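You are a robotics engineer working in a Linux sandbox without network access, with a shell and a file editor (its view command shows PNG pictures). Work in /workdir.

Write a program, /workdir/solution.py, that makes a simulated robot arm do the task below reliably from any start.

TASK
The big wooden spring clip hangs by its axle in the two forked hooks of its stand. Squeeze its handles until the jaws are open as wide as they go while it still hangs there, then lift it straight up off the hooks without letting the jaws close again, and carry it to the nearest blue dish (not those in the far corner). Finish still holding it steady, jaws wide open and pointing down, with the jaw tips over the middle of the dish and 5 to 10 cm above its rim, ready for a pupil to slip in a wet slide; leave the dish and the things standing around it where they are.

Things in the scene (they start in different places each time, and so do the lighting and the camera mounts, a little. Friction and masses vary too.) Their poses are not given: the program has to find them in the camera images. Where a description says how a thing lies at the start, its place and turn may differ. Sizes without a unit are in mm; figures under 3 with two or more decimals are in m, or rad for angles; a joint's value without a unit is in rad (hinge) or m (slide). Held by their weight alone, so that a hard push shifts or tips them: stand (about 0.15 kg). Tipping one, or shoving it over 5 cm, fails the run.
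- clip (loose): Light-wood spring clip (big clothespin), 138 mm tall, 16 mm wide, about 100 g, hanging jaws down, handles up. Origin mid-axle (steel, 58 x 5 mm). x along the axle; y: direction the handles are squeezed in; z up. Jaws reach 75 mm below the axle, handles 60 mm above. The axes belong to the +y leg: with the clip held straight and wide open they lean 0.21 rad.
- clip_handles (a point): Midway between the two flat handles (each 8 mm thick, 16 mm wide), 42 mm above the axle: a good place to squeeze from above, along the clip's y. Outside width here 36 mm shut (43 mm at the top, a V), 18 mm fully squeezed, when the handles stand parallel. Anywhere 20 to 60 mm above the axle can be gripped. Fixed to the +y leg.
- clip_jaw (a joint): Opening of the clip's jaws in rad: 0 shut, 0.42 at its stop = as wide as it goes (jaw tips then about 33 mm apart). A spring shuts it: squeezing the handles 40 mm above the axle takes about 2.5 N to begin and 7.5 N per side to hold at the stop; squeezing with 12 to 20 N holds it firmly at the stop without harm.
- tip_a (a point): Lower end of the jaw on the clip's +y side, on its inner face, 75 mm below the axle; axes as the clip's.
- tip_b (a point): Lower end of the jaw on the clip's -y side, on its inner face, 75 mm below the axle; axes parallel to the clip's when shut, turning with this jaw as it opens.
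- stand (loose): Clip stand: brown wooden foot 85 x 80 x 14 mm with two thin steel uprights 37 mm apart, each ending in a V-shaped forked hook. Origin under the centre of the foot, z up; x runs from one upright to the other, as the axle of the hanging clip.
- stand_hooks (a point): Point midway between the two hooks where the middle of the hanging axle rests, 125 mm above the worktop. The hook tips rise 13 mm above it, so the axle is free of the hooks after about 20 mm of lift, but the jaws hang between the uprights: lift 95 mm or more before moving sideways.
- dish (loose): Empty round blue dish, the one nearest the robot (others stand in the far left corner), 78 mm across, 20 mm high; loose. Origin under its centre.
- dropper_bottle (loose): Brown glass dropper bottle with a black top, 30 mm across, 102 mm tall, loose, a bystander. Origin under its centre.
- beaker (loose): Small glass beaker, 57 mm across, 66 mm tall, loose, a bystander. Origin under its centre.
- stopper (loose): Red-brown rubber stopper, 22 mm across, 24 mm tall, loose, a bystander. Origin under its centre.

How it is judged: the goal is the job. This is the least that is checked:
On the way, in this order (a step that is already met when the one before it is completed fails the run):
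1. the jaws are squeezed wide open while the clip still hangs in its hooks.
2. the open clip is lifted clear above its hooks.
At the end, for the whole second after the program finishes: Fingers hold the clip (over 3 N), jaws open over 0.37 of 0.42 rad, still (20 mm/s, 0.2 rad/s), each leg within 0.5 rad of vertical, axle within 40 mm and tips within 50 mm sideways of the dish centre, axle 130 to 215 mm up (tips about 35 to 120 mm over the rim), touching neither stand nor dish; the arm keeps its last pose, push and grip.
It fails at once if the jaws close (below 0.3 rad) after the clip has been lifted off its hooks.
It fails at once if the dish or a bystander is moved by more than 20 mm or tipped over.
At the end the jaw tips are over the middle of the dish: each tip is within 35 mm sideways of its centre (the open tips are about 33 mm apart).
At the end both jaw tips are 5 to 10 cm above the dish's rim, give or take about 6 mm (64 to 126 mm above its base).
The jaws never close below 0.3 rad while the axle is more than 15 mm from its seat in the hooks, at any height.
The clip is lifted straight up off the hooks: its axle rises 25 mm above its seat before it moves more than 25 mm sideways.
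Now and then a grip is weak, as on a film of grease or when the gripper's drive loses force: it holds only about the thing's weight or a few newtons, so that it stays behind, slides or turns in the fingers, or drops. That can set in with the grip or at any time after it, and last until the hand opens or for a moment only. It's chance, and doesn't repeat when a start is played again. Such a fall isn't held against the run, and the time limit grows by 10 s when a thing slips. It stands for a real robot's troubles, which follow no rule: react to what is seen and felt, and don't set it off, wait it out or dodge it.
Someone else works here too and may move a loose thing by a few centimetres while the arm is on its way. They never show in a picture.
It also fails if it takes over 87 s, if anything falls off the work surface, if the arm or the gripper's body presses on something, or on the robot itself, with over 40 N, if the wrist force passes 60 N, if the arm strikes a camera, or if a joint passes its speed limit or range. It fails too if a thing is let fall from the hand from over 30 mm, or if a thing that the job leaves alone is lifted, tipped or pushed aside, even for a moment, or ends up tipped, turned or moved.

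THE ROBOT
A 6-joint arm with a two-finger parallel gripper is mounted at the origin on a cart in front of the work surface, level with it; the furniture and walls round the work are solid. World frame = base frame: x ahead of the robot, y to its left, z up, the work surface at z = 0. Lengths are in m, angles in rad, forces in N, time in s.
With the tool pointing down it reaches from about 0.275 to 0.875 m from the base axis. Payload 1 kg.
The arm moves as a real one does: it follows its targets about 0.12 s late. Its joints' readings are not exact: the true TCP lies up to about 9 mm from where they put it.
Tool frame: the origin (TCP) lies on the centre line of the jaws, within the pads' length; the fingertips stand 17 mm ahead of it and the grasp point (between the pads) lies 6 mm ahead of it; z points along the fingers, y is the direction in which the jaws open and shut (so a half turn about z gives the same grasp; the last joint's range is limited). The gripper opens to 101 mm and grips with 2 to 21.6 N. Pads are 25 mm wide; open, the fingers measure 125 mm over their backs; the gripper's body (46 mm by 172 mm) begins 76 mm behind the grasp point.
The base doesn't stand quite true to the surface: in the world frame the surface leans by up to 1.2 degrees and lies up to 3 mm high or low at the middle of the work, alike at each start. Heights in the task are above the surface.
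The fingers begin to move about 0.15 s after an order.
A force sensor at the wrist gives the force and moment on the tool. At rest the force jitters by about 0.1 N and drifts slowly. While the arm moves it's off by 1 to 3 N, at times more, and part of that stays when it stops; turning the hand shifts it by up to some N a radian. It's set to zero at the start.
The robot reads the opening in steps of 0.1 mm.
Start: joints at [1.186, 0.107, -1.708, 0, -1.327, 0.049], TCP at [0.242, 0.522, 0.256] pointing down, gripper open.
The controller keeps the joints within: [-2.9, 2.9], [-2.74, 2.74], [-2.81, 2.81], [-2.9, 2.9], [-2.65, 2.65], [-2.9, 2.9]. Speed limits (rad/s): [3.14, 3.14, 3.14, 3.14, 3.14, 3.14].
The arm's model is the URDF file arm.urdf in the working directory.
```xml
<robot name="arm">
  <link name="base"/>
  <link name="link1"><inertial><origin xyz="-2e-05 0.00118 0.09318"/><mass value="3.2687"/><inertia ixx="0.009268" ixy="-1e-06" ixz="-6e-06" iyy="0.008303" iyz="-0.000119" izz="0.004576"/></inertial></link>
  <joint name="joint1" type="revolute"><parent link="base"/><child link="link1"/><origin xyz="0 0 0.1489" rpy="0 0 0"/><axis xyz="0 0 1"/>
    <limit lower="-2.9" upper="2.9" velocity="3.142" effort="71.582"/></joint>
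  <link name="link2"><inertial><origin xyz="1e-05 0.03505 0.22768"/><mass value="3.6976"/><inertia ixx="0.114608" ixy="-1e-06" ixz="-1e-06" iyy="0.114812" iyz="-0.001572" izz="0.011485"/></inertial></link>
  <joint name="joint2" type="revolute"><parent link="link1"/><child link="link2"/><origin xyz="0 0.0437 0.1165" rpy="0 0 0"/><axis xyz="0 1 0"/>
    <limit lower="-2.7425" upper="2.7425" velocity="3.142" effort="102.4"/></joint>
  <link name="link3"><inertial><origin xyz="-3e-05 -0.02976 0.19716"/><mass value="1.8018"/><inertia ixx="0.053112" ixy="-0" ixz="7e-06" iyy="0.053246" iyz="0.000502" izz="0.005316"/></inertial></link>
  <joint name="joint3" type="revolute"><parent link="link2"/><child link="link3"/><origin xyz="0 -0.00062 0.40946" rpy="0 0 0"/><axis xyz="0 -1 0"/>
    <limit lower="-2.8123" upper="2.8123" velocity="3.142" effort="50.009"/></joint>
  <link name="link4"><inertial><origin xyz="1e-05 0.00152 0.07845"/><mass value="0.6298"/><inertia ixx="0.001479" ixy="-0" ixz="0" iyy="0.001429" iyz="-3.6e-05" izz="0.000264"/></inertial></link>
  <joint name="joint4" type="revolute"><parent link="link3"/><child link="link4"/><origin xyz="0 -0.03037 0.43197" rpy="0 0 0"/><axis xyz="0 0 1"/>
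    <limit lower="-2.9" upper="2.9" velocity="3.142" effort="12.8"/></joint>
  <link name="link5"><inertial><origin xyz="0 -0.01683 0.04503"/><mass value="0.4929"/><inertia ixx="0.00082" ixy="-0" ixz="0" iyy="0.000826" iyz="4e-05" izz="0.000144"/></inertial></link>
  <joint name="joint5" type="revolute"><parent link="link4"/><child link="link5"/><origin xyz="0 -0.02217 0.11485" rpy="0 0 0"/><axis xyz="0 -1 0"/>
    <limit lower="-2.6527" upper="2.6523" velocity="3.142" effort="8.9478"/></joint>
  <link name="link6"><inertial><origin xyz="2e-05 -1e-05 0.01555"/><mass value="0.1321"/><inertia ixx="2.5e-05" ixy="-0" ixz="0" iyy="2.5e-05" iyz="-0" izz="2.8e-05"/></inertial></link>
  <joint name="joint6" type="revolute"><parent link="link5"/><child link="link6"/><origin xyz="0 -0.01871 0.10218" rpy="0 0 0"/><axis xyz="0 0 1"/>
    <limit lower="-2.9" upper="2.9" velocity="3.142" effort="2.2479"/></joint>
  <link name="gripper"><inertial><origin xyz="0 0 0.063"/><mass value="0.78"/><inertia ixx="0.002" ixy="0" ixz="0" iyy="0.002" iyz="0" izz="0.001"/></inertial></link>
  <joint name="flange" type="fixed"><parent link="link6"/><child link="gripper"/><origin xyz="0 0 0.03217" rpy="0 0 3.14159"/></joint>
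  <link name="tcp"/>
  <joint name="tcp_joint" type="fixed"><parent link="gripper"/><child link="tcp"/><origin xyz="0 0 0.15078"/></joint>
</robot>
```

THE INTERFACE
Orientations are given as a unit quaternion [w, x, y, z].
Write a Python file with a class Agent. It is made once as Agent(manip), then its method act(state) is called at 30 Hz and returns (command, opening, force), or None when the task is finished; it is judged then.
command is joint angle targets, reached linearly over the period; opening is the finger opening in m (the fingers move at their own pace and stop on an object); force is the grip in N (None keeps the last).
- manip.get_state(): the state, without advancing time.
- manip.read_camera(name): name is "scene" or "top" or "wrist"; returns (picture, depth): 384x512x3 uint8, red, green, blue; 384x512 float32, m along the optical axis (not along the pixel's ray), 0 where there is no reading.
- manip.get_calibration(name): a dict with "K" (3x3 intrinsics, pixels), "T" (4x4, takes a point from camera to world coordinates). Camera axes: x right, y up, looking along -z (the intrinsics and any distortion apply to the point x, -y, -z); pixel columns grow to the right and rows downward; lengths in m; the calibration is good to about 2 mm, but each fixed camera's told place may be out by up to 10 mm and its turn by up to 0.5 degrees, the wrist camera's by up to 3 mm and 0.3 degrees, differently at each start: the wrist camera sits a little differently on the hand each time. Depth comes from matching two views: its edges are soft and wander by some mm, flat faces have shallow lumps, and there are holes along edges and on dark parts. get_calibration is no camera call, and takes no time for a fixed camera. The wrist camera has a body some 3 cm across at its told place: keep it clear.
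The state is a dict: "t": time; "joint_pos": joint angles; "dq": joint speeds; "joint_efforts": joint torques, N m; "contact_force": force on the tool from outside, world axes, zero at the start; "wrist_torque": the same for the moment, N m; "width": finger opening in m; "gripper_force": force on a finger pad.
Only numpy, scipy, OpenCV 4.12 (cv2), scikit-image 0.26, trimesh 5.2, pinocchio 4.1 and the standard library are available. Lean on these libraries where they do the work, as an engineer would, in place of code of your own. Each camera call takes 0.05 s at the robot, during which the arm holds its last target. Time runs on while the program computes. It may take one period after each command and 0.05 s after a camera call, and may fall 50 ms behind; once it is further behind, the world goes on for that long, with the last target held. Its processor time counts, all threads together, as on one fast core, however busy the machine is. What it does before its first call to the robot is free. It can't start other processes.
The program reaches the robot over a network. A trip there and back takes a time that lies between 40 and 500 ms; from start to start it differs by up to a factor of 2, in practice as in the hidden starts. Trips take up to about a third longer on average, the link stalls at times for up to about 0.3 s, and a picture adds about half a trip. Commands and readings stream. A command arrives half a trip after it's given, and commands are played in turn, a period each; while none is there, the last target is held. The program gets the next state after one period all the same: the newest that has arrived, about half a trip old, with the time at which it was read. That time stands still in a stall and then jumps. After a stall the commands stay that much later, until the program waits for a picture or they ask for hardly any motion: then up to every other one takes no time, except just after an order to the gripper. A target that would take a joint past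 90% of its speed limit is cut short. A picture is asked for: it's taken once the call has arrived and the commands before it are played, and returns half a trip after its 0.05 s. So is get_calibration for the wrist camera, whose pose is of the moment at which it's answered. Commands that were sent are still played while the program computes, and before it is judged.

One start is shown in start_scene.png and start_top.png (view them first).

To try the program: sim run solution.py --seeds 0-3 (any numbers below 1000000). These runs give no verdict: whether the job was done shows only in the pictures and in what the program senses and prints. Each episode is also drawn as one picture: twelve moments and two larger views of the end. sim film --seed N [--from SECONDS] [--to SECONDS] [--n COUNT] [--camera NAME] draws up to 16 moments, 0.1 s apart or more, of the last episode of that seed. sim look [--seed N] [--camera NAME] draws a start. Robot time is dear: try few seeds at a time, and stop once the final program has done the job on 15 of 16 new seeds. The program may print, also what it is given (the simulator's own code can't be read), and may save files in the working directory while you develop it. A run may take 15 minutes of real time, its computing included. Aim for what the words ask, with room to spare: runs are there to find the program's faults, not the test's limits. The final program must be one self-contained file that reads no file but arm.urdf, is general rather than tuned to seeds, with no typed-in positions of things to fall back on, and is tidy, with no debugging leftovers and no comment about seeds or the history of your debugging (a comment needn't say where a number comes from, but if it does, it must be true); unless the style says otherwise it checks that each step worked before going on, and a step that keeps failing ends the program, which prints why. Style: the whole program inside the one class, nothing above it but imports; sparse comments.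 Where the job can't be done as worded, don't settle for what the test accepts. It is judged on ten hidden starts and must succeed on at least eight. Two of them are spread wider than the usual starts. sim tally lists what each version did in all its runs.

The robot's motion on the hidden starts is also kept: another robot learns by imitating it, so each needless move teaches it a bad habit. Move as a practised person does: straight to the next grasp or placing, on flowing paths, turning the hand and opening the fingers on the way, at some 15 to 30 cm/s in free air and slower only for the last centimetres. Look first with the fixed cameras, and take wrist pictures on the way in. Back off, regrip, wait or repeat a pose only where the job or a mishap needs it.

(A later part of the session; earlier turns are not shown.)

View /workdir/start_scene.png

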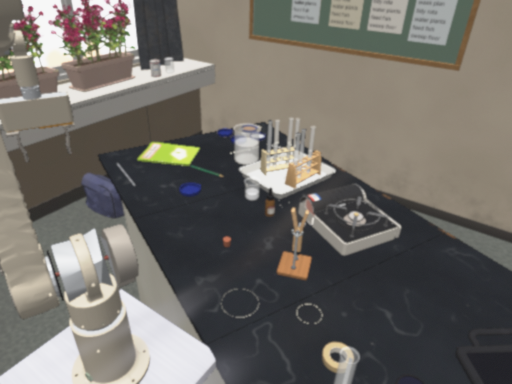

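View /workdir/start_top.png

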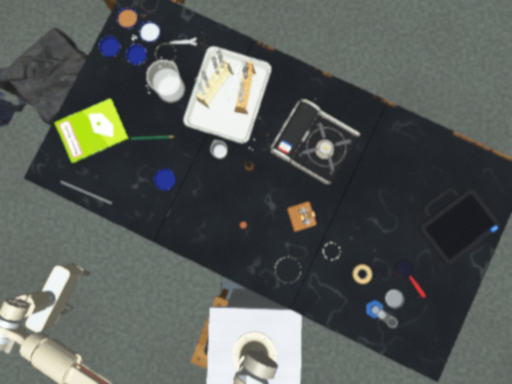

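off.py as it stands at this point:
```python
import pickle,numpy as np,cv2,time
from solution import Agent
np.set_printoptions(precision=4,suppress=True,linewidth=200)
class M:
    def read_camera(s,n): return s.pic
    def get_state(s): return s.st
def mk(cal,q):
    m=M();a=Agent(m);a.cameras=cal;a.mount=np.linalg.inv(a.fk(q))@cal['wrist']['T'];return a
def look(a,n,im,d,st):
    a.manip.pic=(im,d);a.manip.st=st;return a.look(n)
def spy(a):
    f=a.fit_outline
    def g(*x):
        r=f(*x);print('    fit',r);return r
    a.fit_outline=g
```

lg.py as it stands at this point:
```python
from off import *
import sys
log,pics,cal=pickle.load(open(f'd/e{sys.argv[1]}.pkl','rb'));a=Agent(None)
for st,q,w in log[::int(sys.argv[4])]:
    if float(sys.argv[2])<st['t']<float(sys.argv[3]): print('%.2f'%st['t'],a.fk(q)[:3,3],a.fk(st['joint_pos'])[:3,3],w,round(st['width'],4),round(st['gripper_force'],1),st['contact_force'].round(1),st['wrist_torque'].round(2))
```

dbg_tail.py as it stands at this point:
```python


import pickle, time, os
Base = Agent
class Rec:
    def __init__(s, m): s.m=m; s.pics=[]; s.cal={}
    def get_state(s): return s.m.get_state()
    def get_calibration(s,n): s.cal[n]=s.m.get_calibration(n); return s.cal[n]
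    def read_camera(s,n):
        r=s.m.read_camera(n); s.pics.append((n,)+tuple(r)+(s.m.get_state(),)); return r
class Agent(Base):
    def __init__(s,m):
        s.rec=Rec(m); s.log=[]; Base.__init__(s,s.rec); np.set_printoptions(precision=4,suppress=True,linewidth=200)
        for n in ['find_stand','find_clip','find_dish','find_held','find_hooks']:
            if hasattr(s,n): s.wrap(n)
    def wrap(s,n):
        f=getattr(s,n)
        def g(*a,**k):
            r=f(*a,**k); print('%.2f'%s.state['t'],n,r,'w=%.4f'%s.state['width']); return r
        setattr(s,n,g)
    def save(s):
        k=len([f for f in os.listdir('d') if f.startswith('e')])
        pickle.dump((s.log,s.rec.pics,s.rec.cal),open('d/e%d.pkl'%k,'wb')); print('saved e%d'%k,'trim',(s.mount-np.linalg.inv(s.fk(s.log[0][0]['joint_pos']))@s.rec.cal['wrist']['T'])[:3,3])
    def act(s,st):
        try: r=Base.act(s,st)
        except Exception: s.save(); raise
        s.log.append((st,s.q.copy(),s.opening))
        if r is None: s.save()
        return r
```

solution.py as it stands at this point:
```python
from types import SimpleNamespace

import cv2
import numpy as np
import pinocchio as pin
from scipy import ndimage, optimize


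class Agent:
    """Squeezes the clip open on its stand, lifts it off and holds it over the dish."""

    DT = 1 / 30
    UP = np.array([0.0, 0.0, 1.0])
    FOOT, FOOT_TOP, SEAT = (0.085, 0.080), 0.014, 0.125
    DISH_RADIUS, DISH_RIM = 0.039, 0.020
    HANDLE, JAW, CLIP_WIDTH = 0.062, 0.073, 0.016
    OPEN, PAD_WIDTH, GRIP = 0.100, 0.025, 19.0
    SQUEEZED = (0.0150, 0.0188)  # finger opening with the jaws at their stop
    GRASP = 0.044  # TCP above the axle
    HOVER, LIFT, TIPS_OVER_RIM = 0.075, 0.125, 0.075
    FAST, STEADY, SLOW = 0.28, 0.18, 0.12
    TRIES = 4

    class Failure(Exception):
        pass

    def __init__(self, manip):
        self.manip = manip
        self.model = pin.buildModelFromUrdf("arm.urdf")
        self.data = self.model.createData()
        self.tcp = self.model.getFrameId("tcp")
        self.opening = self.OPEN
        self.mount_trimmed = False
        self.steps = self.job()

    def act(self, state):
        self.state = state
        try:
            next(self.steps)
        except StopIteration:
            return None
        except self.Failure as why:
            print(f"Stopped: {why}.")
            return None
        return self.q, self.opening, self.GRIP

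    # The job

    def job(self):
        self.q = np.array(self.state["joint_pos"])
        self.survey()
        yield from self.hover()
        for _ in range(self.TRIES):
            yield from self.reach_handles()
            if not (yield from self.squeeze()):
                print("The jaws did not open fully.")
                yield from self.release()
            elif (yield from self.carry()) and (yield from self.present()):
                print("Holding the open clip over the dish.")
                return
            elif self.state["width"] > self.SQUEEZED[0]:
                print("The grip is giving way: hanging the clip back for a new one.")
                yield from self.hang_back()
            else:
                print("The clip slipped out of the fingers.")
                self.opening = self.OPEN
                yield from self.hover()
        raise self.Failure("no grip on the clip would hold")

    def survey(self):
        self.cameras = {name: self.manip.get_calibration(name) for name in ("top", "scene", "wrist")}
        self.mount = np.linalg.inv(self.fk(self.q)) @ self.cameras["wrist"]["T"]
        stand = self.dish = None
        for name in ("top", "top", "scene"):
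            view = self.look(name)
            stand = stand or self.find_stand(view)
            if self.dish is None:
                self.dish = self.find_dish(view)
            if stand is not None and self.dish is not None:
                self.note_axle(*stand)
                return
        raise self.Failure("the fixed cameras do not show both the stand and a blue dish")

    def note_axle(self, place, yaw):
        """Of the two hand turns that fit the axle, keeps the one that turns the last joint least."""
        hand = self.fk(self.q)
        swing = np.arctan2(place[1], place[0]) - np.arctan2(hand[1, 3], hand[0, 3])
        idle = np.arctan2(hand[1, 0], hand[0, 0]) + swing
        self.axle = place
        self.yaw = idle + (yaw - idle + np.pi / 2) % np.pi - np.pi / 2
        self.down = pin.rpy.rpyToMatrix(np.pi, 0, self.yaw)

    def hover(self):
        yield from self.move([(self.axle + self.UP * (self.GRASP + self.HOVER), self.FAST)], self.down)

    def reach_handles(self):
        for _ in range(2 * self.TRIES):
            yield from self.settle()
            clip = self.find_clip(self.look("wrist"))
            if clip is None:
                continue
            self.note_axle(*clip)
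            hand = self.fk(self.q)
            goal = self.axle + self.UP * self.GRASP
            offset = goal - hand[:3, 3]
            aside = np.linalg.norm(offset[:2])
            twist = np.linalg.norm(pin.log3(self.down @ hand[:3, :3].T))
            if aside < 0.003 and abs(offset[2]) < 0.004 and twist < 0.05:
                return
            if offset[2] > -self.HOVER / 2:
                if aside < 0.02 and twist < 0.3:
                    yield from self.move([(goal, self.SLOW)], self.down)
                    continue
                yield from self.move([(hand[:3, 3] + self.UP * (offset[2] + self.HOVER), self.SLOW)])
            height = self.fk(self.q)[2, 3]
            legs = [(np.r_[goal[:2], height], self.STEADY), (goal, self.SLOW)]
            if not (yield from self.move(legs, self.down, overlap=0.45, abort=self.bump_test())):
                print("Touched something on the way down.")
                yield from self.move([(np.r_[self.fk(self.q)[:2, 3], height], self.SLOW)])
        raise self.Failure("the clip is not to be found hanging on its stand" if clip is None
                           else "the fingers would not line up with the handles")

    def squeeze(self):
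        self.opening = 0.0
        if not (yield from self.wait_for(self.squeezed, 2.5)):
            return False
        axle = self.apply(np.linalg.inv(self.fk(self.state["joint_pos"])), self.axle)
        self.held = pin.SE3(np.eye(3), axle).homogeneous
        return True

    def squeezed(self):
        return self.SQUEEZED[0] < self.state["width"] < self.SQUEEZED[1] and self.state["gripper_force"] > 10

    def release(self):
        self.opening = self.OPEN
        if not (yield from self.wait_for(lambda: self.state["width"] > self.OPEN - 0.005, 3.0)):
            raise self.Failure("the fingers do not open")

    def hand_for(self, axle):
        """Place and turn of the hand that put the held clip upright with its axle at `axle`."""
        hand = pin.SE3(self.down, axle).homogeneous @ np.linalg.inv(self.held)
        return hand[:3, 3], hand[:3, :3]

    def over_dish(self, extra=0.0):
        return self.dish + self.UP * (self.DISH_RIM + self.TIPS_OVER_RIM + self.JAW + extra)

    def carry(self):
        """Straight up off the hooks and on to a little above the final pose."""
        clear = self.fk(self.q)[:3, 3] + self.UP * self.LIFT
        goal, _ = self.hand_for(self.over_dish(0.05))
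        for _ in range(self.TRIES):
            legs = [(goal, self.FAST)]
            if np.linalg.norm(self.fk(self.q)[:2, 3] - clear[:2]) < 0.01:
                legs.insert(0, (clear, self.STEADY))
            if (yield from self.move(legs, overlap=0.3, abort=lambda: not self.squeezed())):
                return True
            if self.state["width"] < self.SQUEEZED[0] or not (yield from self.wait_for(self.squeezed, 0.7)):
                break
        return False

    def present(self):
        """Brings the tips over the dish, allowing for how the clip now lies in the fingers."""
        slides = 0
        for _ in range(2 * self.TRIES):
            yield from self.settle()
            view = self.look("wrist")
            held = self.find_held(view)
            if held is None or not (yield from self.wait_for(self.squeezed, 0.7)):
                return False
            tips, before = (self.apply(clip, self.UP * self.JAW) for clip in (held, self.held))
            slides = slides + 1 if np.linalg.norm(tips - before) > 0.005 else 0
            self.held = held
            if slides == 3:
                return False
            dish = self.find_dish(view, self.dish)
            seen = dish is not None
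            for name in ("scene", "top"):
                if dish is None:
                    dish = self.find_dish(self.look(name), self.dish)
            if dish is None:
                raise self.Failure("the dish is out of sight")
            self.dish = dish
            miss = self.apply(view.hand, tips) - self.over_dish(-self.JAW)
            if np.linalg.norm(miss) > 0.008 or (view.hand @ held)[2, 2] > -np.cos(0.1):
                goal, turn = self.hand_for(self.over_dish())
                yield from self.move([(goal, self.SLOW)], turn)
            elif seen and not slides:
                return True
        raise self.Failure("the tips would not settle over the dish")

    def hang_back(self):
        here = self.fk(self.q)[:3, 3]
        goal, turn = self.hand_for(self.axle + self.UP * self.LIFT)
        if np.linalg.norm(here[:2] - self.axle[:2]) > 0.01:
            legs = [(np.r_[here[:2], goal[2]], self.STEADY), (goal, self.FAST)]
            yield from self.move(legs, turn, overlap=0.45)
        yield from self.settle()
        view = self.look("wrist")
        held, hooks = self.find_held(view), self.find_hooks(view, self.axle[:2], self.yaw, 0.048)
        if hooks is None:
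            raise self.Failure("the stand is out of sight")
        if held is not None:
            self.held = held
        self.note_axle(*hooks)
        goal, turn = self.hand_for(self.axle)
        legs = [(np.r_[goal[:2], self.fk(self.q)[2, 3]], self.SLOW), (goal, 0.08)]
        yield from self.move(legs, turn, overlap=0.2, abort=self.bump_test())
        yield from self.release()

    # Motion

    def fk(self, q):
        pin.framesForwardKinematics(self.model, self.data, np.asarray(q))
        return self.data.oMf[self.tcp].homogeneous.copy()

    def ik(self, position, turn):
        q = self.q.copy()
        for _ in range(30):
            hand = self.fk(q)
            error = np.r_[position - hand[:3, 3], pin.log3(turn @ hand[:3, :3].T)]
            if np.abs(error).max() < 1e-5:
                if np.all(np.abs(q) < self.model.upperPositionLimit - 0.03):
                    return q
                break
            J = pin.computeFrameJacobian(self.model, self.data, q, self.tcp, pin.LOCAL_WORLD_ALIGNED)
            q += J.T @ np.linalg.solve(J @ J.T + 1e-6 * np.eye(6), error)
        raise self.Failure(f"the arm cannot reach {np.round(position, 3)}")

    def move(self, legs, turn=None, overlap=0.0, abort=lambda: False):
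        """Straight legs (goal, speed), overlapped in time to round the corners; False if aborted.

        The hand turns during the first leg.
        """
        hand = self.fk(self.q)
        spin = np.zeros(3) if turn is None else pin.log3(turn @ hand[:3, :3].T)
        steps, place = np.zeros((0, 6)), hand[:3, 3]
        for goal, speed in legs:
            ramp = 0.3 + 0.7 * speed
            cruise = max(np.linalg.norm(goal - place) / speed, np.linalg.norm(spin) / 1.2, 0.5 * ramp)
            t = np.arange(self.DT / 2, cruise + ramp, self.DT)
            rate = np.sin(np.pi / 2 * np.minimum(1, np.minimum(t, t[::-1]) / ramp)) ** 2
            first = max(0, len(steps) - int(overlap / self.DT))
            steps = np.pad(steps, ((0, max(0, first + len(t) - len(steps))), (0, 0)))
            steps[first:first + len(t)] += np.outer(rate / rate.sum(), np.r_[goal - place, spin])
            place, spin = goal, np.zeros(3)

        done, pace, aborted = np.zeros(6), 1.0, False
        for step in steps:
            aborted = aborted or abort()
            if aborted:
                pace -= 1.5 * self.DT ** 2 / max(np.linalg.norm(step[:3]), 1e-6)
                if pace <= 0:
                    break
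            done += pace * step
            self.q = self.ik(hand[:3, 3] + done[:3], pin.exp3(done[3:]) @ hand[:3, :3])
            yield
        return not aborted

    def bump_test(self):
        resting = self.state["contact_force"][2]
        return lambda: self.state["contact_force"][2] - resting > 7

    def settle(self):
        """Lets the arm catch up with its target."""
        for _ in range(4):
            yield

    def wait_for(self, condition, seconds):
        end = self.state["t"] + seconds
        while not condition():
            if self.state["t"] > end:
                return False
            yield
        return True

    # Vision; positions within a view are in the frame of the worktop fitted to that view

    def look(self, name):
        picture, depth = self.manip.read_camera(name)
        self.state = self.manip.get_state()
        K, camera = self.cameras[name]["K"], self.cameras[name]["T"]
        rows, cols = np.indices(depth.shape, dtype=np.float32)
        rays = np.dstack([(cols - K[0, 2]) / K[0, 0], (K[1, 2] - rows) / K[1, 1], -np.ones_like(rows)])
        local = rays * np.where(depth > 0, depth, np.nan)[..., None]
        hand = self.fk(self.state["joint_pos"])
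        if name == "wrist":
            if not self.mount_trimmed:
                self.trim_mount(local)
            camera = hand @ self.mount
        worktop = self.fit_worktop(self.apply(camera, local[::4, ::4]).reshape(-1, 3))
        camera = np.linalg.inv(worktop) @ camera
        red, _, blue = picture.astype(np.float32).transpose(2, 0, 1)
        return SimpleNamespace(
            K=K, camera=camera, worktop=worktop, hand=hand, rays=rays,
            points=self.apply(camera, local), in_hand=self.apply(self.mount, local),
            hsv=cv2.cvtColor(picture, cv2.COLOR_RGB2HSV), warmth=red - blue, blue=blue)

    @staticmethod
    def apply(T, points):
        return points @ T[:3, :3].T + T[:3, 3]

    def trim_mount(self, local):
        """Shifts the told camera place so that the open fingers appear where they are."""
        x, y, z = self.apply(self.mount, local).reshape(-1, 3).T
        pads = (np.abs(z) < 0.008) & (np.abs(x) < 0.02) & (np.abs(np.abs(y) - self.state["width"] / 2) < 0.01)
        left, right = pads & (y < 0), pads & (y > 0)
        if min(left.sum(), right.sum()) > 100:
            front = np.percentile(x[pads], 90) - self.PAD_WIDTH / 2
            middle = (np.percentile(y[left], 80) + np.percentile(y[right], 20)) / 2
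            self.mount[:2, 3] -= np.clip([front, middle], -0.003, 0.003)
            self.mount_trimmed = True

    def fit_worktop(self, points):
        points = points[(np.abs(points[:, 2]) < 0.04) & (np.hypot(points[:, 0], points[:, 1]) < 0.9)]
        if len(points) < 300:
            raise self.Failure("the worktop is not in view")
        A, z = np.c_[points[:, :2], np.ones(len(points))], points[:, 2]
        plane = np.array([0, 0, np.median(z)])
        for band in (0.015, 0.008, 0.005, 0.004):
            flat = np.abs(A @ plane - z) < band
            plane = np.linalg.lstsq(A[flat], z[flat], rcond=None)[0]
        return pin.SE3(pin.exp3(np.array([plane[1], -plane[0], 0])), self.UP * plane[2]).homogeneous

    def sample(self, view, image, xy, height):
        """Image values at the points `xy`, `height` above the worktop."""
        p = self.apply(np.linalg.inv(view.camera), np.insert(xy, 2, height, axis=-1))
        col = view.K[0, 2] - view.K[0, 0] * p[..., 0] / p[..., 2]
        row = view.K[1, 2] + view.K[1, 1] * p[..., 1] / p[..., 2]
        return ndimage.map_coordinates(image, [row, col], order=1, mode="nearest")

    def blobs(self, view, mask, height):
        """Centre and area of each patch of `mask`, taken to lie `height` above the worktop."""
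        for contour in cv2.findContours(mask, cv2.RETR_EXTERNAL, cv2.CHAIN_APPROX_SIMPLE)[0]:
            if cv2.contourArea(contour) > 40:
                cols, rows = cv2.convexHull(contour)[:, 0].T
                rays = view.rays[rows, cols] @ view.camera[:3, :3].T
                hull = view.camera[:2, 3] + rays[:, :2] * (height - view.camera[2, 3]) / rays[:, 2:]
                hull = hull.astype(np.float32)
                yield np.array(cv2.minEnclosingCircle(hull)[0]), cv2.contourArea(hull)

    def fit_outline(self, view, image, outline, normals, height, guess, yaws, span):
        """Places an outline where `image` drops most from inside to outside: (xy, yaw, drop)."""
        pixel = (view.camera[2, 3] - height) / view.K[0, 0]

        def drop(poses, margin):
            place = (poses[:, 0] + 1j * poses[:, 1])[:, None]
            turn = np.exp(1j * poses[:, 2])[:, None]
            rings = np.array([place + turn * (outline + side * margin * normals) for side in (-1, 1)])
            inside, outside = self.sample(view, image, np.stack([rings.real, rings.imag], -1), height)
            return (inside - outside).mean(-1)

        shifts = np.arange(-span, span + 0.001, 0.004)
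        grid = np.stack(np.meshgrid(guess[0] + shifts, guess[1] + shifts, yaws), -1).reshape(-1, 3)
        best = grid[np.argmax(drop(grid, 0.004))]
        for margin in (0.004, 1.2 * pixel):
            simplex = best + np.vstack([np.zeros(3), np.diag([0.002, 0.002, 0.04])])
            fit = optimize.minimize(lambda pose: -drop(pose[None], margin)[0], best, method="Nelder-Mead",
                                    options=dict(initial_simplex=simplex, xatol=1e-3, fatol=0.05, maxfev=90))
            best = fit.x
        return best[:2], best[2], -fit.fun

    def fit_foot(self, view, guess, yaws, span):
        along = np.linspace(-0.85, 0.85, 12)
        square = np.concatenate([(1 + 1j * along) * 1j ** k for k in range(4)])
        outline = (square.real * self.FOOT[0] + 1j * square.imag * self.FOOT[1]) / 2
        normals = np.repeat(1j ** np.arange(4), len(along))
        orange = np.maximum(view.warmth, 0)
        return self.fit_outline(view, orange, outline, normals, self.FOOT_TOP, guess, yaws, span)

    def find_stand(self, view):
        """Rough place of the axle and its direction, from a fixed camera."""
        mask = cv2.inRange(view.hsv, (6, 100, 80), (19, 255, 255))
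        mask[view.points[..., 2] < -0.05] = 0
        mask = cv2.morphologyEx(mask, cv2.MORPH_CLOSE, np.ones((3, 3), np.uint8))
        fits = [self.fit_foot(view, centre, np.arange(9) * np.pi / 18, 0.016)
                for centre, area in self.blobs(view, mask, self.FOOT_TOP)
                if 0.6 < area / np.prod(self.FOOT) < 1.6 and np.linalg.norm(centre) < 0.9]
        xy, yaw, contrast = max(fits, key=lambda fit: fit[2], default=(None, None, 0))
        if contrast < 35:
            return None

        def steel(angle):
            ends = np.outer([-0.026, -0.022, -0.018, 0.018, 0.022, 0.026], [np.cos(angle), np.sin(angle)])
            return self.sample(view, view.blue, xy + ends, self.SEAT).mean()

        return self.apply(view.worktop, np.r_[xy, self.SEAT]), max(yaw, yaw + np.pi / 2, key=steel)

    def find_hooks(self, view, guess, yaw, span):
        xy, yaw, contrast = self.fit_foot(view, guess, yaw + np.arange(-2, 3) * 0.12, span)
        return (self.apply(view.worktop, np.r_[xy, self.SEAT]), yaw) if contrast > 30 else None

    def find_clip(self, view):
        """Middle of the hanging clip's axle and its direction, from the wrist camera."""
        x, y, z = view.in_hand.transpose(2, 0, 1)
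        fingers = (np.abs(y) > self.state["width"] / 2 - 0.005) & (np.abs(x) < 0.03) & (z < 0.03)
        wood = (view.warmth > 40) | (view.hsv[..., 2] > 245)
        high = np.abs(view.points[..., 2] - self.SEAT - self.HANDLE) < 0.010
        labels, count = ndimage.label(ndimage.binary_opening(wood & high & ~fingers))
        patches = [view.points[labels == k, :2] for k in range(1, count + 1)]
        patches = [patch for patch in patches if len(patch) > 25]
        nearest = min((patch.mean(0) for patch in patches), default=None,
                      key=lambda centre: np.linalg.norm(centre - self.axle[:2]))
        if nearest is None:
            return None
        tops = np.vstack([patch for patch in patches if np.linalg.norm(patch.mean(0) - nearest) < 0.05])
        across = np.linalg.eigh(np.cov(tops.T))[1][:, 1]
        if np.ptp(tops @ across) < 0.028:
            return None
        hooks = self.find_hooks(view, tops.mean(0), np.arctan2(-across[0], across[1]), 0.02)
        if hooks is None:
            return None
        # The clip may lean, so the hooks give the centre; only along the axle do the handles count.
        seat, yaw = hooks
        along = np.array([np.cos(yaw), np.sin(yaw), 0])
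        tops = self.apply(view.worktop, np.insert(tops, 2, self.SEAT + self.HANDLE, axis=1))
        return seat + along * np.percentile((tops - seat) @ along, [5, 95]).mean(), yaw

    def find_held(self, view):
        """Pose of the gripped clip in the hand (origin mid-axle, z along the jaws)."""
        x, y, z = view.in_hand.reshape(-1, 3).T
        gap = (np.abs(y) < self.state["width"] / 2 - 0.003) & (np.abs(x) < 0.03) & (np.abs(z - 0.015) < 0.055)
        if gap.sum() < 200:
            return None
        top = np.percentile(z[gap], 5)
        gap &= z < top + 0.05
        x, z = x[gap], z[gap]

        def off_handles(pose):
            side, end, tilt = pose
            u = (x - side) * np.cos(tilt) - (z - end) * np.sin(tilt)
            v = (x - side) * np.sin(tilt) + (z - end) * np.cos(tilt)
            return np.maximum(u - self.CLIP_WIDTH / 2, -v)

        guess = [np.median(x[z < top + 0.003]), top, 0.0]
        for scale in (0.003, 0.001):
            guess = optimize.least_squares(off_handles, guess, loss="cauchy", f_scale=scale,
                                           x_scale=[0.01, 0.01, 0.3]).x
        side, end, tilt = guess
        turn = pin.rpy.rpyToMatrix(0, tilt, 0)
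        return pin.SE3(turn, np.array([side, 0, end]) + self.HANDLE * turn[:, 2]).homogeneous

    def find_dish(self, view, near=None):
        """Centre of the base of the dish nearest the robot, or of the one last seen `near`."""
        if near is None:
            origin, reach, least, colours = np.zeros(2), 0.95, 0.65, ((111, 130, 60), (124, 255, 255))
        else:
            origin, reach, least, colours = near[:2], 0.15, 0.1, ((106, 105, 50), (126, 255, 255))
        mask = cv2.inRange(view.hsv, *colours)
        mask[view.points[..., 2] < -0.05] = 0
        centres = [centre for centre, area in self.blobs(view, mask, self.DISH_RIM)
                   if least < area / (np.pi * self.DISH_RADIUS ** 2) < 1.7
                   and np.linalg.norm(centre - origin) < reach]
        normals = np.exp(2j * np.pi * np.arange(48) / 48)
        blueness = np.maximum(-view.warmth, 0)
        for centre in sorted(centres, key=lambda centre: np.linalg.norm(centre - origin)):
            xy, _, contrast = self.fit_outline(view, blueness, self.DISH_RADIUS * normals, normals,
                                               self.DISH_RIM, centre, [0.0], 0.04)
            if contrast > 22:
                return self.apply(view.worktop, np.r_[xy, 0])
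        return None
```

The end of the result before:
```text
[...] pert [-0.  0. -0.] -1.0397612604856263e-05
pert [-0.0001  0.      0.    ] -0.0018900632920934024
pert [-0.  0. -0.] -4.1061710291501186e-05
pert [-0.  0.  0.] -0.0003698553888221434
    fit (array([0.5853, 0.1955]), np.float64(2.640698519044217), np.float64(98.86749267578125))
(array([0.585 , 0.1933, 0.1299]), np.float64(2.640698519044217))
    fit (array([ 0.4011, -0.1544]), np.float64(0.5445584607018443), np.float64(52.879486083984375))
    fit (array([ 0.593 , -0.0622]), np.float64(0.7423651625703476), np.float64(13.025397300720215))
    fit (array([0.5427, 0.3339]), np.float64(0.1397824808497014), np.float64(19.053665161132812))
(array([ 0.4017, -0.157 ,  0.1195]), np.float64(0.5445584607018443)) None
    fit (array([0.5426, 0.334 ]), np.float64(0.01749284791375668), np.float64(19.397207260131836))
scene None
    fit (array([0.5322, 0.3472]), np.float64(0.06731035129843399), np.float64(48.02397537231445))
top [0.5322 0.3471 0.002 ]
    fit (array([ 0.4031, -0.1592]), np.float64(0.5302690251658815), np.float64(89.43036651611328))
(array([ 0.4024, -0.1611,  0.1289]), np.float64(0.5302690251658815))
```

```bash
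cd /workdir; sed -i 's/if contrast > 22:/if contrast > 15:/' solution.py; sed -i "s/r=f(\*a,\*\*k); print('%.2f'%s.state\['t'\],n,r,/r=f(*a,**k); print('%.2f'%s.state['t'],n,(r[:3,3],round(r[0,2],3)) if n=='find_held' and r is not None else r,/; s/,'find_hooks'\]/]/" dbg_tail.py; cat solution.py dbg_tail.py > dbg.py; sim run dbg.py --seeds 4-9
```

```text
seed 4: ran (12.12 s, 0.14 s of it while the program computed)
  peaks (forces smoothed over 0.04 s; joint_speed as a share of its limit): {'wrist_N': 6.4, 'joint_speed': 0.18}
  printed:
    0.58 find_stand (array([0.5132, 0.119 , 0.121 ]), np.float64(2.626689917583433)) w=0.1007
    0.58 find_dish [ 0.5472 -0.0779 -0.0077] w=0.1007
    3.56 find_clip (array([0.5263, 0.1093, 0.1279]), np.float64(-0.5103038102061415)) w=0.1000
    5.53 find_clip (array([0.5262, 0.109 , 0.1276]), np.float64(-0.5112095446839888)) w=0.1000
    9.27 find_held (array([-0.0025,  0.    ,  0.047 ]), np.float64(-0.008)) w=0.0166
    9.27 find_dish [ 0.5605 -0.0883 -0.0003] w=0.0166
    10.68 find_held (array([-0.0025,  0.    ,  0.0469]), np.float64(-0.006)) w=0.0166
    10.68 find_dish [ 0.5579 -0.0883 -0.0011] w=0.0166
    Holding the open clip over the dish.
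    saved e2 trim [0.0004 0.     0.    ]
seed 5: ran (15.03 s, 0.05 s of it while the program computed)
  peaks (forces smoothed over 0.04 s; joint_speed as a share of its limit): {'wrist_N': 5.98, 'joint_speed': 0.24}
  printed:
    0.93 find_stand (array([ 0.4511, -0.2582,  0.12  ]), np.float64(2.8972642658024244)) w=0.1007
    0.93 find_dish [0.6134 0.171  0.0004] w=0.1007
    5.05 find_clip (array([ 0.4546, -0.2671,  0.1228]), np.float64(-0.26908560536114895)) w=0.1000
    7.06 find_clip (array([ 0.4539, -0.2667,  0.1223]), np.float64(-0.2699726249740281)) w=0.1000
    12.01 find_held (array([-0.0031,  0.    ,  0.0463]), np.float64(-0.019)) w=0.0166
    12.01 find_dish [0.6204 0.1695 0.0047] w=0.0166
    13.54 find_held (array([-0.0029,  0.    ,  0.0462]), np.float64(-0.017)) w=0.0166
    13.54 find_dish [0.6187 0.17   0.0041] w=0.0166
    Holding the open clip over the dish.
    saved e5 trim [-0.0011 -0.0006  0.    ]
seed 6: ran (12.27 s, 0.06 s of it while the program computed)
  peaks (forces smoothed over 0.04 s; joint_speed as a share of its limit): {'wrist_N': 5.91, 'joint_speed': 0.18}
  printed:
    0.65 find_stand (array([0.4975, 0.1764, 0.1329]), np.float64(2.987453023797158)) w=0.1007
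    0.65 find_dish [ 0.5395 -0.0719  0.005 ] w=0.1007
    3.48 find_clip (array([0.5072, 0.1779, 0.1338]), np.float64(-0.16449196058524673)) w=0.1000
    5.35 find_clip (array([0.5068, 0.1773, 0.1334]), np.float64(-0.15612183460332604)) w=0.1000
    9.34 find_held (array([-0.0023,  0.    ,  0.0472]), np.float64(-0.007)) w=0.0166
    9.34 find_dish [ 0.5451 -0.0718  0.0047] w=0.0166
    10.84 find_held (array([-0.0026,  0.    ,  0.0472]), np.float64(-0.015)) w=0.0166
    10.84 find_dish [ 0.5439 -0.0719  0.0042] w=0.0166
    Holding the open clip over the dish.
    saved e4 trim [ 0.0009 -0.0008  0.    ]
seed 7: ran (12.43 s, 0.11 s of it while the program computed)
  peaks (forces smoothed over 0.04 s; joint_speed as a share of its limit): {'wrist_N': 5.38, 'joint_speed': 0.21}
  printed:
    0.55 find_stand (array([ 0.5232, -0.1349,  0.1148]), np.float64(2.8048579644934244)) w=0.1007
    0.55 find_dish [ 0.4609  0.1105 -0.0067] w=0.1007
    4.23 find_clip (array([ 0.5264, -0.1381,  0.1274]), np.float64(-0.3357594108857932)) w=0.1000
    5.89 find_clip (array([ 0.5264, -0.138 ,  0.1261]), np.float64(-0.33816712868398846)) w=0.1000
    9.75 find_held (array([-0.003,  0.   ,  0.048]), np.float64(-0.029)) w=0.0166
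    9.75 find_dish [0.4653 0.1082 0.0054] w=0.0166
    10.97 find_held (array([-0.0028,  0.    ,  0.0479]), np.float64(-0.022)) w=0.0166
    10.97 find_dish [0.4654 0.1091 0.0058] w=0.0166
    Holding the open clip over the dish.
    saved e3 trim [0.0013 0.001  0.    ]
seed 8: ran (13.09 s, 0.05 s of it while the program computed)
  peaks (forces smoothed over 0.04 s; joint_speed as a share of its limit): {'wrist_N': 5.29, 'joint_speed': 0.17}
  printed:
    0.81 find_stand (array([0.5215, 0.2189, 0.1296]), np.float64(0.34293886139645)) w=0.1007
    0.81 find_dish [ 0.5633 -0.1454 -0.001 ] w=0.1007
    3.61 find_clip (array([0.5282, 0.2222, 0.135 ]), np.float64(0.33167105420344)) w=0.1000
    5.44 find_clip (array([0.528 , 0.2225, 0.1339]), np.float64(0.33154213154838497)) w=0.1000
    10.02 find_held (array([-0.0019,  0.    ,  0.0486]), np.float64(-0.001)) w=0.0166
    10.02 find_dish [ 0.569  -0.1435  0.0037] w=0.0166
    11.57 find_held (array([-0.0019,  0.    ,  0.0487]), np.float64(-0.004)) w=0.0166
    11.57 find_dish [ 0.5676 -0.144   0.0035] w=0.0166
    Holding the open clip over the dish.
    saved e6 trim [0.0014 0.0013 0.    ]
seed 9: ran (14.14 s, 0.17 s of it while the program computed)
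  peaks (forces smoothed over 0.04 s; joint_speed as a share of its limit): {'wrist_N': 6.34, 'joint_speed': 0.24}
  printed:
    0.72 find_stand (array([ 0.4673, -0.2323,  0.1176]), np.float64(0.31483862194503964)) w=0.1007
    0.72 find_dish [ 0.6667  0.0705 -0.0037] w=0.1007
    4.75 find_clip (array([ 0.4632, -0.2416,  0.1259]), np.float64(0.32311617168978246)) w=0.1000
    6.60 find_clip (array([ 0.4628, -0.241 ,  0.1253]), np.float64(0.321543009004971)) w=0.1000
    11.10 find_held (array([-0.0015,  0.    ,  0.047 ]), np.float64(0.01)) w=0.0167
    11.10 find_dish [0.663  0.0605 0.0056] w=0.0167
    12.60 find_held (array([-0.0021,  0.    ,  0.0469]), np.float64(-0.005)) w=0.0167
    12.60 find_dish [0.662  0.0608 0.0048] w=0.0167
    Holding the open clip over the dish.
    saved e7 trim [ 0.001 -0.001  0.   ]
seed 4 drawn, picture: /workdir/pics/film_10_4.png
seed 5 drawn, picture: /workdir/pics/film_10_5.png
seed 6 drawn, picture: /workdir/pics/film_10_6.png
seed 7 drawn, picture: /workdir/pics/film_10_7.png
seed 8 drawn, picture: /workdir/pics/film_10_8.png
seed 9 drawn, picture: /workdir/pics/film_10_9.png
6 run
```

View /workdir/pics/film_10_9.png

```bash
cd /workdir; sim tally; cat > t7.py <<'E'
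from off import *
import sys
for k in sys.argv[1:]:
    log,pics,cal=pickle.load(open(f'd/e{k}.pkl','rb'));a=Agent(None)
    L=[(st['t'],a.fk(st['joint_pos'])[:3,3],st['width']) for st,q,w in log]
    i=next(i for i,l in enumerate(L) if l[2]<.0188);p0=L[i][1];d=np.array([l[1]-p0 for l in L[i:]]);s=np.hypot(d[:,0],d[:,1])
    print(k,'lift when sideways >5mm,>10mm',d[np.argmax(s>.005),2].round(3),d[np.argmax(s>.01),2].round(3),'max side below 95mm',s[:np.argmax(d[:,2]>.095)].max().round(4),'max w',max(l[2] for l in L[i:]))
E
python t7.py 2 3 4 5 6 7; python lg.py 7 6 14 3
```

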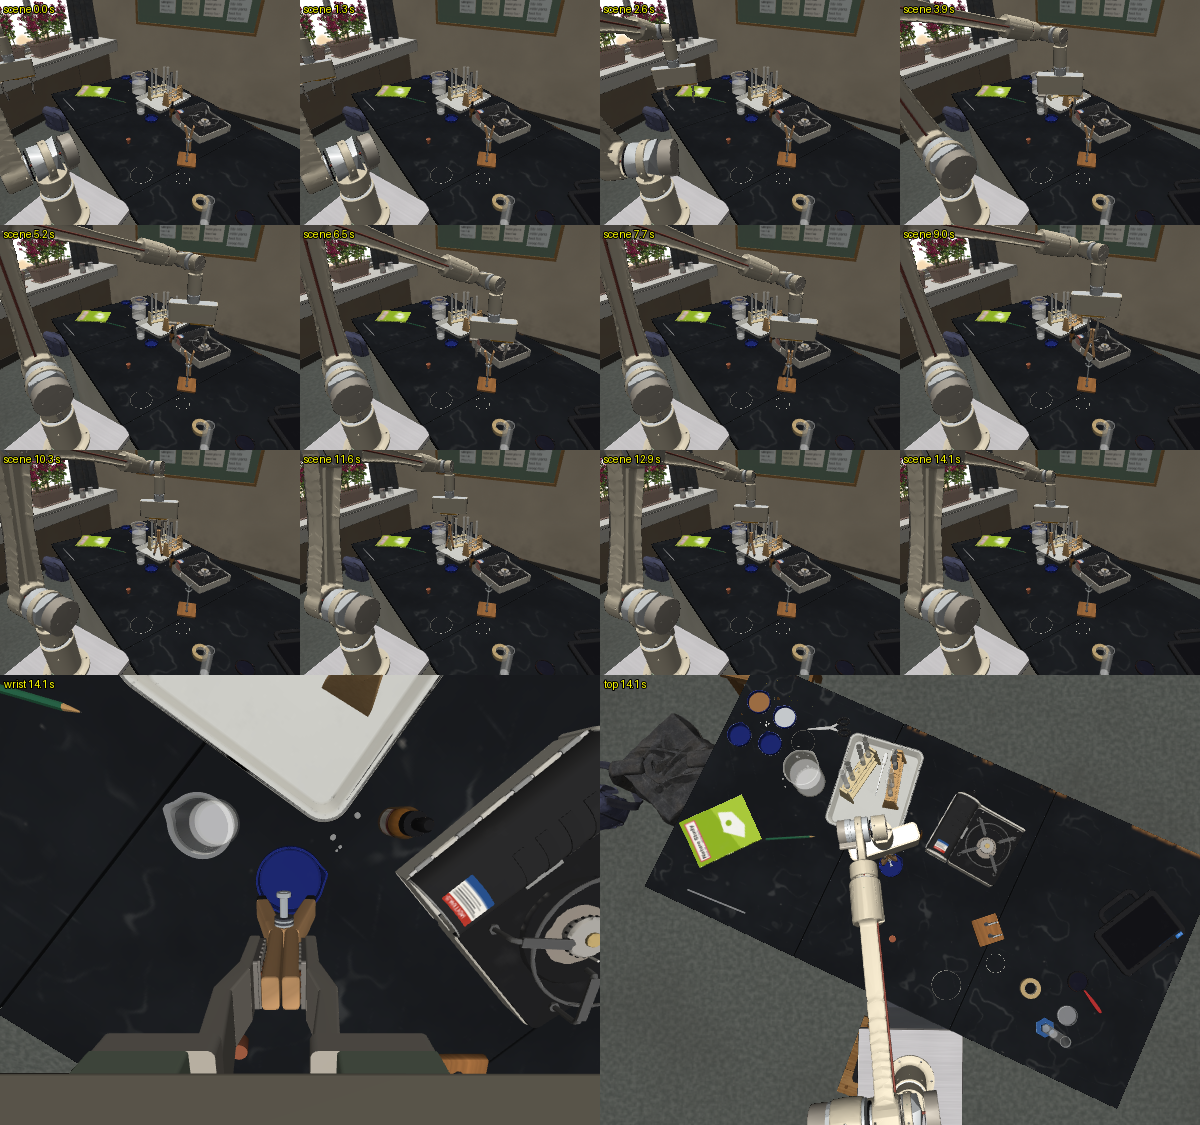

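```text
version 1, probe.py: 1 runs, on seeds 0; peak wrist force 0 N, highest fall 0 mm, largest shift of a thing to be left alone 0 mm
version 2, probe2.py: 1 runs, on seeds 1; peak wrist force 4 N, highest fall 0 mm, largest shift of a thing to be left alone 0 mm
version 3, dbg.py: 2 runs, on seeds 2-3; peak wrist force 7 N, highest fall 0 mm, largest shift of a thing to be left alone 0 mm
version 4, dbg.py: 6 runs, on seeds 4-9; peak wrist force 6 N, highest fall 0 mm, largest shift of a thing to be left alone 0 mm
The program as it stands hasn't run.
2 lift when sideways >5mm,>10mm 0.12 0.119 max side below 95mm 0.0049 max w 0.016665
3 lift when sideways >5mm,>10mm 0.003 0.12 max side below 95mm 0.0056 max w 0.016564
4 lift when sideways >5mm,>10mm 0.004 0.12 max side below 95mm 0.0052 max w 0.016968
5 lift when sideways >5mm,>10mm 0.004 0.121 max side below 95mm 0.0053 max w 0.016564
6 lift when sideways >5mm,>10mm 0.003 0.121 max side below 95mm 0.0053 max w 0.01818
7 lift when sideways >5mm,>10mm 0.12 0.121 max side below 95mm 0.0048 max w 0.016766
6.03 [ 0.4632 -0.2416  0.1699] [ 0.463  -0.2415  0.1854] 0.0 0.1 0.0 [ 0.1 -0.6 -0.5] [-0.02  0.01  0.02]
6.71 [ 0.4632 -0.2416  0.1699] [ 0.4634 -0.2417  0.1701] 0.0 0.1 0.0 [-0.7 -0.8 -0.4] [-0.02  0.02  0.02]
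6.85 [ 0.4632 -0.2416  0.1699] [ 0.4634 -0.2417  0.1701] 0.0 0.1 0.0 [-0.8 -1.1 -0.4] [-0.02  0.01  0.03]
6.92 [ 0.4632 -0.2416  0.1699] [ 0.4633 -0.2416  0.17  ] 0.0 0.1 0.0 [-0.8 -1.1 -0.3] [-0.02  0.01  0.03]
7.02 [ 0.4632 -0.2416  0.1699] [ 0.4633 -0.2416  0.17  ] 0.0 0.1 0.0 [-0.8 -1.  -0.3] [-0.03 -0.    0.03]
7.08 [ 0.4632 -0.2416  0.1699] [ 0.4633 -0.2416  0.17  ] 0.0 0.1 0.0 [-0.9 -1.  -0.3] [-0.02  0.02  0.02]
7.22 [ 0.4632 -0.2416  0.1699] [ 0.4632 -0.2416  0.1699] 0.0 0.089 0.0 [-0.7 -1.1 -0.4] [-0.02  0.01  0.02]
7.33 [ 0.4632 -0.2416  0.1699] [ 0.4632 -0.2416  0.17  ] 0.0 0.074 0.0 [-0.9 -1.1 -0.5] [-0.02  0.01  0.03]
7.42 [ 0.4632 -0.2416  0.1699] [ 0.4632 -0.2416  0.1699] 0.0 0.0609 0.0 [-0.9 -1.  -0.4] [-0.02  0.01  0.01]
7.54 [ 0.4632 -0.2416  0.1699] [ 0.4632 -0.2415  0.1699] 0.0 0.0442 0.0 [-1.2 -0.9 -0.3] [-0.    0.03  0.03]
7.62 [ 0.4632 -0.2416  0.1699] [ 0.4635 -0.2417  0.1707] 0.0 0.0335 3.3 [-1.5 -0.6  1.7] [0.08 0.08 0.03]
7.72 [ 0.4632 -0.2416  0.1699] [ 0.464  -0.2421  0.1723] 0.0 0.0194 7.7 [-1.6 -0.7  5.2] [0.23 0.21 0.01]
7.79 [ 0.4632 -0.2416  0.1706] [ 0.464  -0.2415  0.1724] 0.0 0.0168 18.7 [-1.9  0.3  5.9] [0.25 0.24 0.02]
7.93 [ 0.4632 -0.2416  0.1756] [ 0.4639 -0.2416  0.1724] 0.0 0.0168 18.7 [-1.7  0.3  5.8] [0.33 0.23 0.01]
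8.03 [ 0.4632 -0.2416  0.1867] [ 0.464  -0.2416  0.1724] 0.0 0.0168 18.7 [-1.9  0.4  5.7] [0.28 0.23 0.02]
8.14 [ 0.4632 -0.2416  0.2029] [ 0.464  -0.2416  0.1724] 0.0 0.0168 18.7 [-1.9  0.4  5.7] [0.29 0.24 0.02]
8.20 [ 0.4632 -0.2416  0.2206] [ 0.4639 -0.2416  0.1724] 0.0 0.0168 18.7 [-1.8  0.3  5.6] [0.29 0.23 0.03]
8.32 [ 0.4632 -0.2416  0.2382] [ 0.4636 -0.2415  0.1725] 0.0 0.0168 18.6 [-1.2 -0.5  2.3] [0.14 0.03 0.02]
8.43 [ 0.4632 -0.2416  0.2559] [ 0.4608 -0.2405  0.1748] 0.0 0.0167 18.6 [-1.3 -1.1 -3. ] [-0.04  0.01  0.01]
8.50 [ 0.4632 -0.2416  0.273 ] [ 0.4599 -0.2397  0.1829] 0.0 0.0167 18.6 [-1.8 -0.1 -2.2] [0.03 0.05 0.02]
8.64 [ 0.4634 -0.2414  0.2861] [ 0.4632 -0.2415  0.2104] 0.0 0.0167 18.6 [-1.  -0.8 -1.4] [-0.02 -0.02  0.02]
8.74 [ 0.4654 -0.2382  0.2927] [ 0.4634 -0.2418  0.2276] 0.0 0.0167 18.6 [-1.5 -0.6 -0.6] [-0.03  0.04  0.03]
8.85 [ 0.4716 -0.2288  0.2935] [ 0.4626 -0.241   0.2424] 0.0 0.0167 18.6 [-0.7 -1.1 -2.3] [-0.    0.02  0.02]
8.95 [ 0.4824 -0.2123  0.2917] [ 0.4627 -0.2413  0.2597] 0.0 0.0167 18.6 [-1.1 -0.8 -2.3] [-0.02 -0.01  0.01]
9.03 [ 0.4967 -0.1906  0.2894] [ 0.4633 -0.2416  0.2744] 0.0 0.0167 18.6 [-1.5 -1.1 -1.9] [-0.01  0.03  0.02]
9.13 [ 0.512  -0.1674  0.2869] [ 0.4637 -0.2417  0.2854] 0.0 0.0167 18.6 [-1.4 -1.6 -0.9] [-0.03 -0.    0.02]
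9.23 [ 0.5273 -0.1441  0.2844] [ 0.4648 -0.2388  0.291 ] 0.0 0.0167 18.6 [-1.2 -1.6 -1.1] [-0.08  0.05  0.04]
9.32 [ 0.5426 -0.1208  0.2819] [ 0.4701 -0.2313  0.2935] 0.0 0.0167 18.6 [-1.8 -1.9 -1.9] [-0.08  0.05  0.02]
9.43 [ 0.5579 -0.0975  0.2794] [ 0.4798 -0.2161  0.2921] 0.0 0.0167 18.6 [-2.  -2.3 -1.5] [-0.07  0.03  0.03]
9.54 [ 0.5733 -0.0742  0.2769] [ 0.4955 -0.1917  0.2889] 0.0 0.0167 18.6 [-1.1 -1.3 -1.9] [-0.03 -0.    0.03]
9.64 [ 0.5886 -0.0509  0.2744] [ 0.5107 -0.1685  0.2864] 0.0 0.0167 18.6 [-1.6 -0.6 -1. ] [-0.01  0.01  0.02]
9.72 [ 0.6039 -0.0277  0.2719] [ 0.5222 -0.151   0.2844] 0.0 0.0167 18.6 [-1.  -1.3 -1.6] [-0.01  0.01  0.02]
9.85 [ 0.6192 -0.0044  0.2694] [ 0.5426 -0.1199  0.2808] 0.0 0.0167 18.6 [-0.2 -2.  -0.7] [-0.03 -0.    0.02]
9.90 [0.6345 0.0189 0.2669] [ 0.5502 -0.1082  0.2794] 0.0 0.0167 18.6 [-0.2 -1.4 -0.7] [-0.03 -0.    0.03]
10.03 [0.6488 0.0406 0.2646] [ 0.5706 -0.0771  0.2758] 0.0 0.0167 18.6 [-0.5 -1.4 -1.5] [-0.02 -0.01  0.03]
10.12 [0.6596 0.0571 0.2628] [ 0.5846 -0.0558  0.2732] 0.0 0.0167 18.6 [-1.5 -0.9 -1. ] [-0.02  0.    0.03]
10.21 [0.6657 0.0665 0.2618] [ 0.5973 -0.0364  0.2709] 0.0 0.0167 18.6 [-1.1 -0.5 -0.9] [-0.01 -0.02  0.03]
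10.35 [0.6678 0.0696 0.2615] [ 0.6191 -0.0034  0.2668] 0.0 0.0167 18.6 [-1.1 -1.4 -1.8] [-0.01 -0.01  0.03]
10.44 [0.668  0.0698 0.2615] [0.6331 0.0179 0.2642] 0.0 0.0167 18.6 [-0.7 -1.  -1.4] [-0.01 -0.    0.02]
10.53 [0.668  0.0698 0.2615] [0.6462 0.0382 0.2614] 0.0 0.0167 18.6 [-0.9 -0.5 -1.2] [ 0.03 -0.02  0.02]
11.21 [0.6679 0.0697 0.2608] [0.6678 0.0693 0.2612] 0.0 0.0167 18.6 [-0.9 -1.1 -1.6] [-0.02  0.01  0.01]
11.32 [0.6676 0.0689 0.2569] [0.6679 0.0694 0.2612] 0.0 0.0167 18.6 [-0.8 -1.2 -1.5] [-0.01 -0.    0.03]
11.42 [0.667  0.0671 0.2485] [0.6678 0.0693 0.2612] 0.0 0.0167 18.6 [-1.  -1.3 -1.4] [-0.02  0.01  0.02]
11.51 [0.6661 0.0646 0.2372] [0.6679 0.0695 0.2613] 0.0 0.0167 18.6 [-0.8 -1.1 -1.2] [-0.01  0.    0.03]
11.62 [0.6654 0.0626 0.2275] [0.6679 0.0695 0.2613] 0.0 0.0167 18.6 [-1.2 -1.1 -1.5] [-0.01  0.01  0.03]
11.70 [0.665  0.0614 0.2221] [0.6682 0.0696 0.2613] 0.0 0.0167 18.6 [-1.1 -1.2 -1.5] [-0.01  0.02  0.01]
11.78 [0.6649 0.0611 0.2206] [0.6688 0.0696 0.2605] 0.0 0.0167 18.6 [-1.1 -1.1 -0.9] [-0.03 -0.01  0.02]
11.90 [0.6649 0.0611 0.2206] [0.6681 0.0682 0.2513] 0.0 0.0167 18.6 [-0.8 -1.  -0.5] [-0.   -0.01  0.01]
11.99 [0.6649 0.0611 0.2206] [0.6662 0.0656 0.2389] 0.0 0.0167 18.6 [-0.6 -1.1 -0.5] [-0.02  0.01  0.02]
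```

```bash
cd /workdir; python - <<'E'
s=open('solution.py').read()
s=s.replace('''        clear = self.fk(self.q)[:3, 3] + self.UP * self.LIFT
''','''        start = self.fk(self.q)[:3, 3]
        lift = [(start + self.UP * 0.02, self.GENTLE), (start + self.UP * self.LIFT, self.STEADY)]
''').replace('''            legs = [(goal, self.FAST)]
            if np.linalg.norm(self.fk(self.q)[:2, 3] - clear[:2]) < 0.01:
                legs.insert(0, (clear, self.STEADY))
''','''            here = self.fk(self.q)[:3, 3]
            at_stand = np.linalg.norm(here[:2] - start[:2]) < 0.01
            legs = [leg for leg in lift if at_stand and leg[0][2] > here[2]] + [(goal, self.FAST)]
''').replace("FAST, STEADY, SLOW = 0.28, 0.18, 0.12","FAST, STEADY, SLOW, GENTLE = 0.28, 0.18, 0.12, 0.06").replace("(goal, 0.08)]","(goal, self.GENTLE)]")
open('solution.py','w').write(s)
E
cat > injA.py <<'E'

Dbg=Agent
class Agent(Dbg):
    # wrong first look (as if things were moved), weak first squeeze, false weak-grip signal mid-carry
    def survey(s):
        Dbg.survey(s); s.axle=s.axle+[.03,-.035,0]; s.note_axle(s.axle,s.yaw+.25); s.dish=s.dish+.06*np.array([np.cos(s.yaw),np.sin(s.yaw),0]); s.GRIP=4.; s.n=0
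    def release(s):
        yield from Dbg.release(s); s.GRIP=19.
    def squeezed(s):
        if s.n==0 and np.linalg.norm(s.fk(s.q)[:2,3]-s.axle[:2])>.12: s.n=1
        return s.n!=1 and Dbg.squeezed(s)
    def hang_back(s):
        s.n=2; yield from Dbg.hang_back(s)
E
cat > injB.py <<'E'

Dbg=Agent
class Agent(Dbg):
    # clip stays behind on the first lift
    n=0
    def carry(s):
        s.n+=1
        if s.n==1:
            s.z0=s.fk(s.q)[2,3]; s.opening=.06
            for i in range(40): yield
        return (yield from Dbg.carry(s))
    def hover(s):
        if s.n==1: s.n=2
        yield from Dbg.hover(s)
    def act(s,st):
        if s.n==1:
            st=dict(st); st['width']=.0166 if s.fk(st['joint_pos'])[2,3]<s.z0+.035 else .005; st['gripper_force']=19.
        return Dbg.act(s,st)
E
cat solution.py dbg_tail.py injA.py > dbgA.py; cat solution.py dbg_tail.py injB.py > dbgB.py; sim run dbgA.py --seeds 10;  sim run dbgB.py --seeds 11; sim tally
```

```text
seed 10: ran (28.47 s, 0.05 s of it while the program computed)
  peaks (forces smoothed over 0.04 s; joint_speed as a share of its limit): {'wrist_N': 5.24, 'joint_speed': 0.31}
  printed:
    0.66 find_stand (array([0.5161, 0.1897, 0.1292]), np.float64(2.7127330441649766)) w=0.1007
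    0.66 find_dish [ 0.4497 -0.1198 -0.0021] w=0.1007
    3.52 find_clip (array([0.5247, 0.1822, 0.1332]), np.float64(-0.42904269714702215)) w=0.1000
    5.48 find_clip (array([0.5237, 0.1823, 0.1324]), np.float64(-0.42858439255399206)) w=0.1000
    The jaws did not open fully.
    9.63 find_clip (array([0.5236, 0.1823, 0.1322]), np.float64(-0.4352882975183361)) w=0.1000
    The grip is giving way: hanging the clip back for a new one.
    15.18 find_held (array([-0.0034,  0.    ,  0.0487]), np.float64(-0.025)) w=0.0166
    19.73 find_clip (array([0.5259, 0.1813, 0.1324]), np.float64(-0.43056822974927067)) w=0.1000
    20.96 find_clip (array([0.5257, 0.1814, 0.1324]), np.float64(-0.43700967088755005)) w=0.1000
    25.40 find_held (array([-0.0033,  0.    ,  0.0485]), np.float64(-0.027)) w=0.0166
    25.40 find_dish [ 0.4582 -0.1275  0.0031] w=0.0166
    27.02 find_held (array([-0.003 ,  0.    ,  0.0485]), np.float64(-0.023)) w=0.0166
    27.02 find_dish [ 0.4551 -0.1271  0.0028] w=0.0166
    Holding the open clip over the dish.
    saved e8 trim [0.0023 0.0018 0.    ]
seed 10 drawn, picture: /workdir/pics/film_11_10.png
1 run
seed 11: ran (18.78 s, 0.12 s of it while the program computed)
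  peaks (forces smoothed over 0.04 s; joint_speed as a share of its limit): {'wrist_N': 7.01, 'joint_speed': 0.19}
  printed:
    0.53 find_stand (array([0.454 , 0.1236, 0.1287]), np.float64(2.5906728051829093)) w=0.1007
    0.53 find_dish [ 0.5031 -0.2012 -0.0017] w=0.1007
    3.28 find_clip (array([0.4726, 0.1208, 0.1323]), np.float64(-0.5795611053425358)) w=0.1000
    5.13 find_clip (array([0.4734, 0.1209, 0.1318]), np.float64(-0.571451390261369)) w=0.1000
    The clip slipped out of the fingers.
    9.87 find_clip (array([0.4727, 0.1206, 0.1324]), np.float64(-0.5765659089250352)) w=0.1000
    11.66 find_clip (array([0.4729, 0.1205, 0.1314]), np.float64(-0.5794643103279179)) w=0.1000
    16.07 find_held (array([-0.0027,  0.    ,  0.049 ]), np.float64(-0.018)) w=0.0166
    16.07 find_dish [ 0.5209 -0.2067  0.0027] w=0.0166
    17.37 find_held (array([-0.0022,  0.    ,  0.0492]), np.float64(-0.008)) w=0.0166
    17.37 find_dish [ 0.5174 -0.206   0.0016] w=0.0166
    Holding the open clip over the dish.
    saved e9 trim [ 0.0028 -0.0009  0.    ]
seed 11 drawn, picture: /workdir/pics/film_12_11.png
1 run
version 1, probe.py: 1 runs, on seeds 0; peak wrist force 0 N, highest fall 0 mm, largest shift of a thing to be left alone 0 mm
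version 2, probe2.py: 1 runs, on seeds 1; peak wrist force 4 N, highest fall 0 mm, largest shift of a thing to be left alone 0 mm
version 3, dbg.py: 2 runs, on seeds 2-3; peak wrist force 7 N, highest fall 0 mm, largest shift of a thing to be left alone 0 mm
version 4, dbg.py: 6 runs, on seeds 4-9; peak wrist force 6 N, highest fall 0 mm, largest shift of a thing to be left alone 0 mm
version 5, dbgA.py: 1 runs, on seeds 10; peak wrist force 5 N, highest fall 2 mm, largest shift of a thing to be left alone 0 mm
version 6, dbgB.py: 1 runs, on seeds 11; peak wrist force 7 N, highest fall 0 mm, largest shift of a thing to be left alone 0 mm
The program as it stands hasn't run.
```

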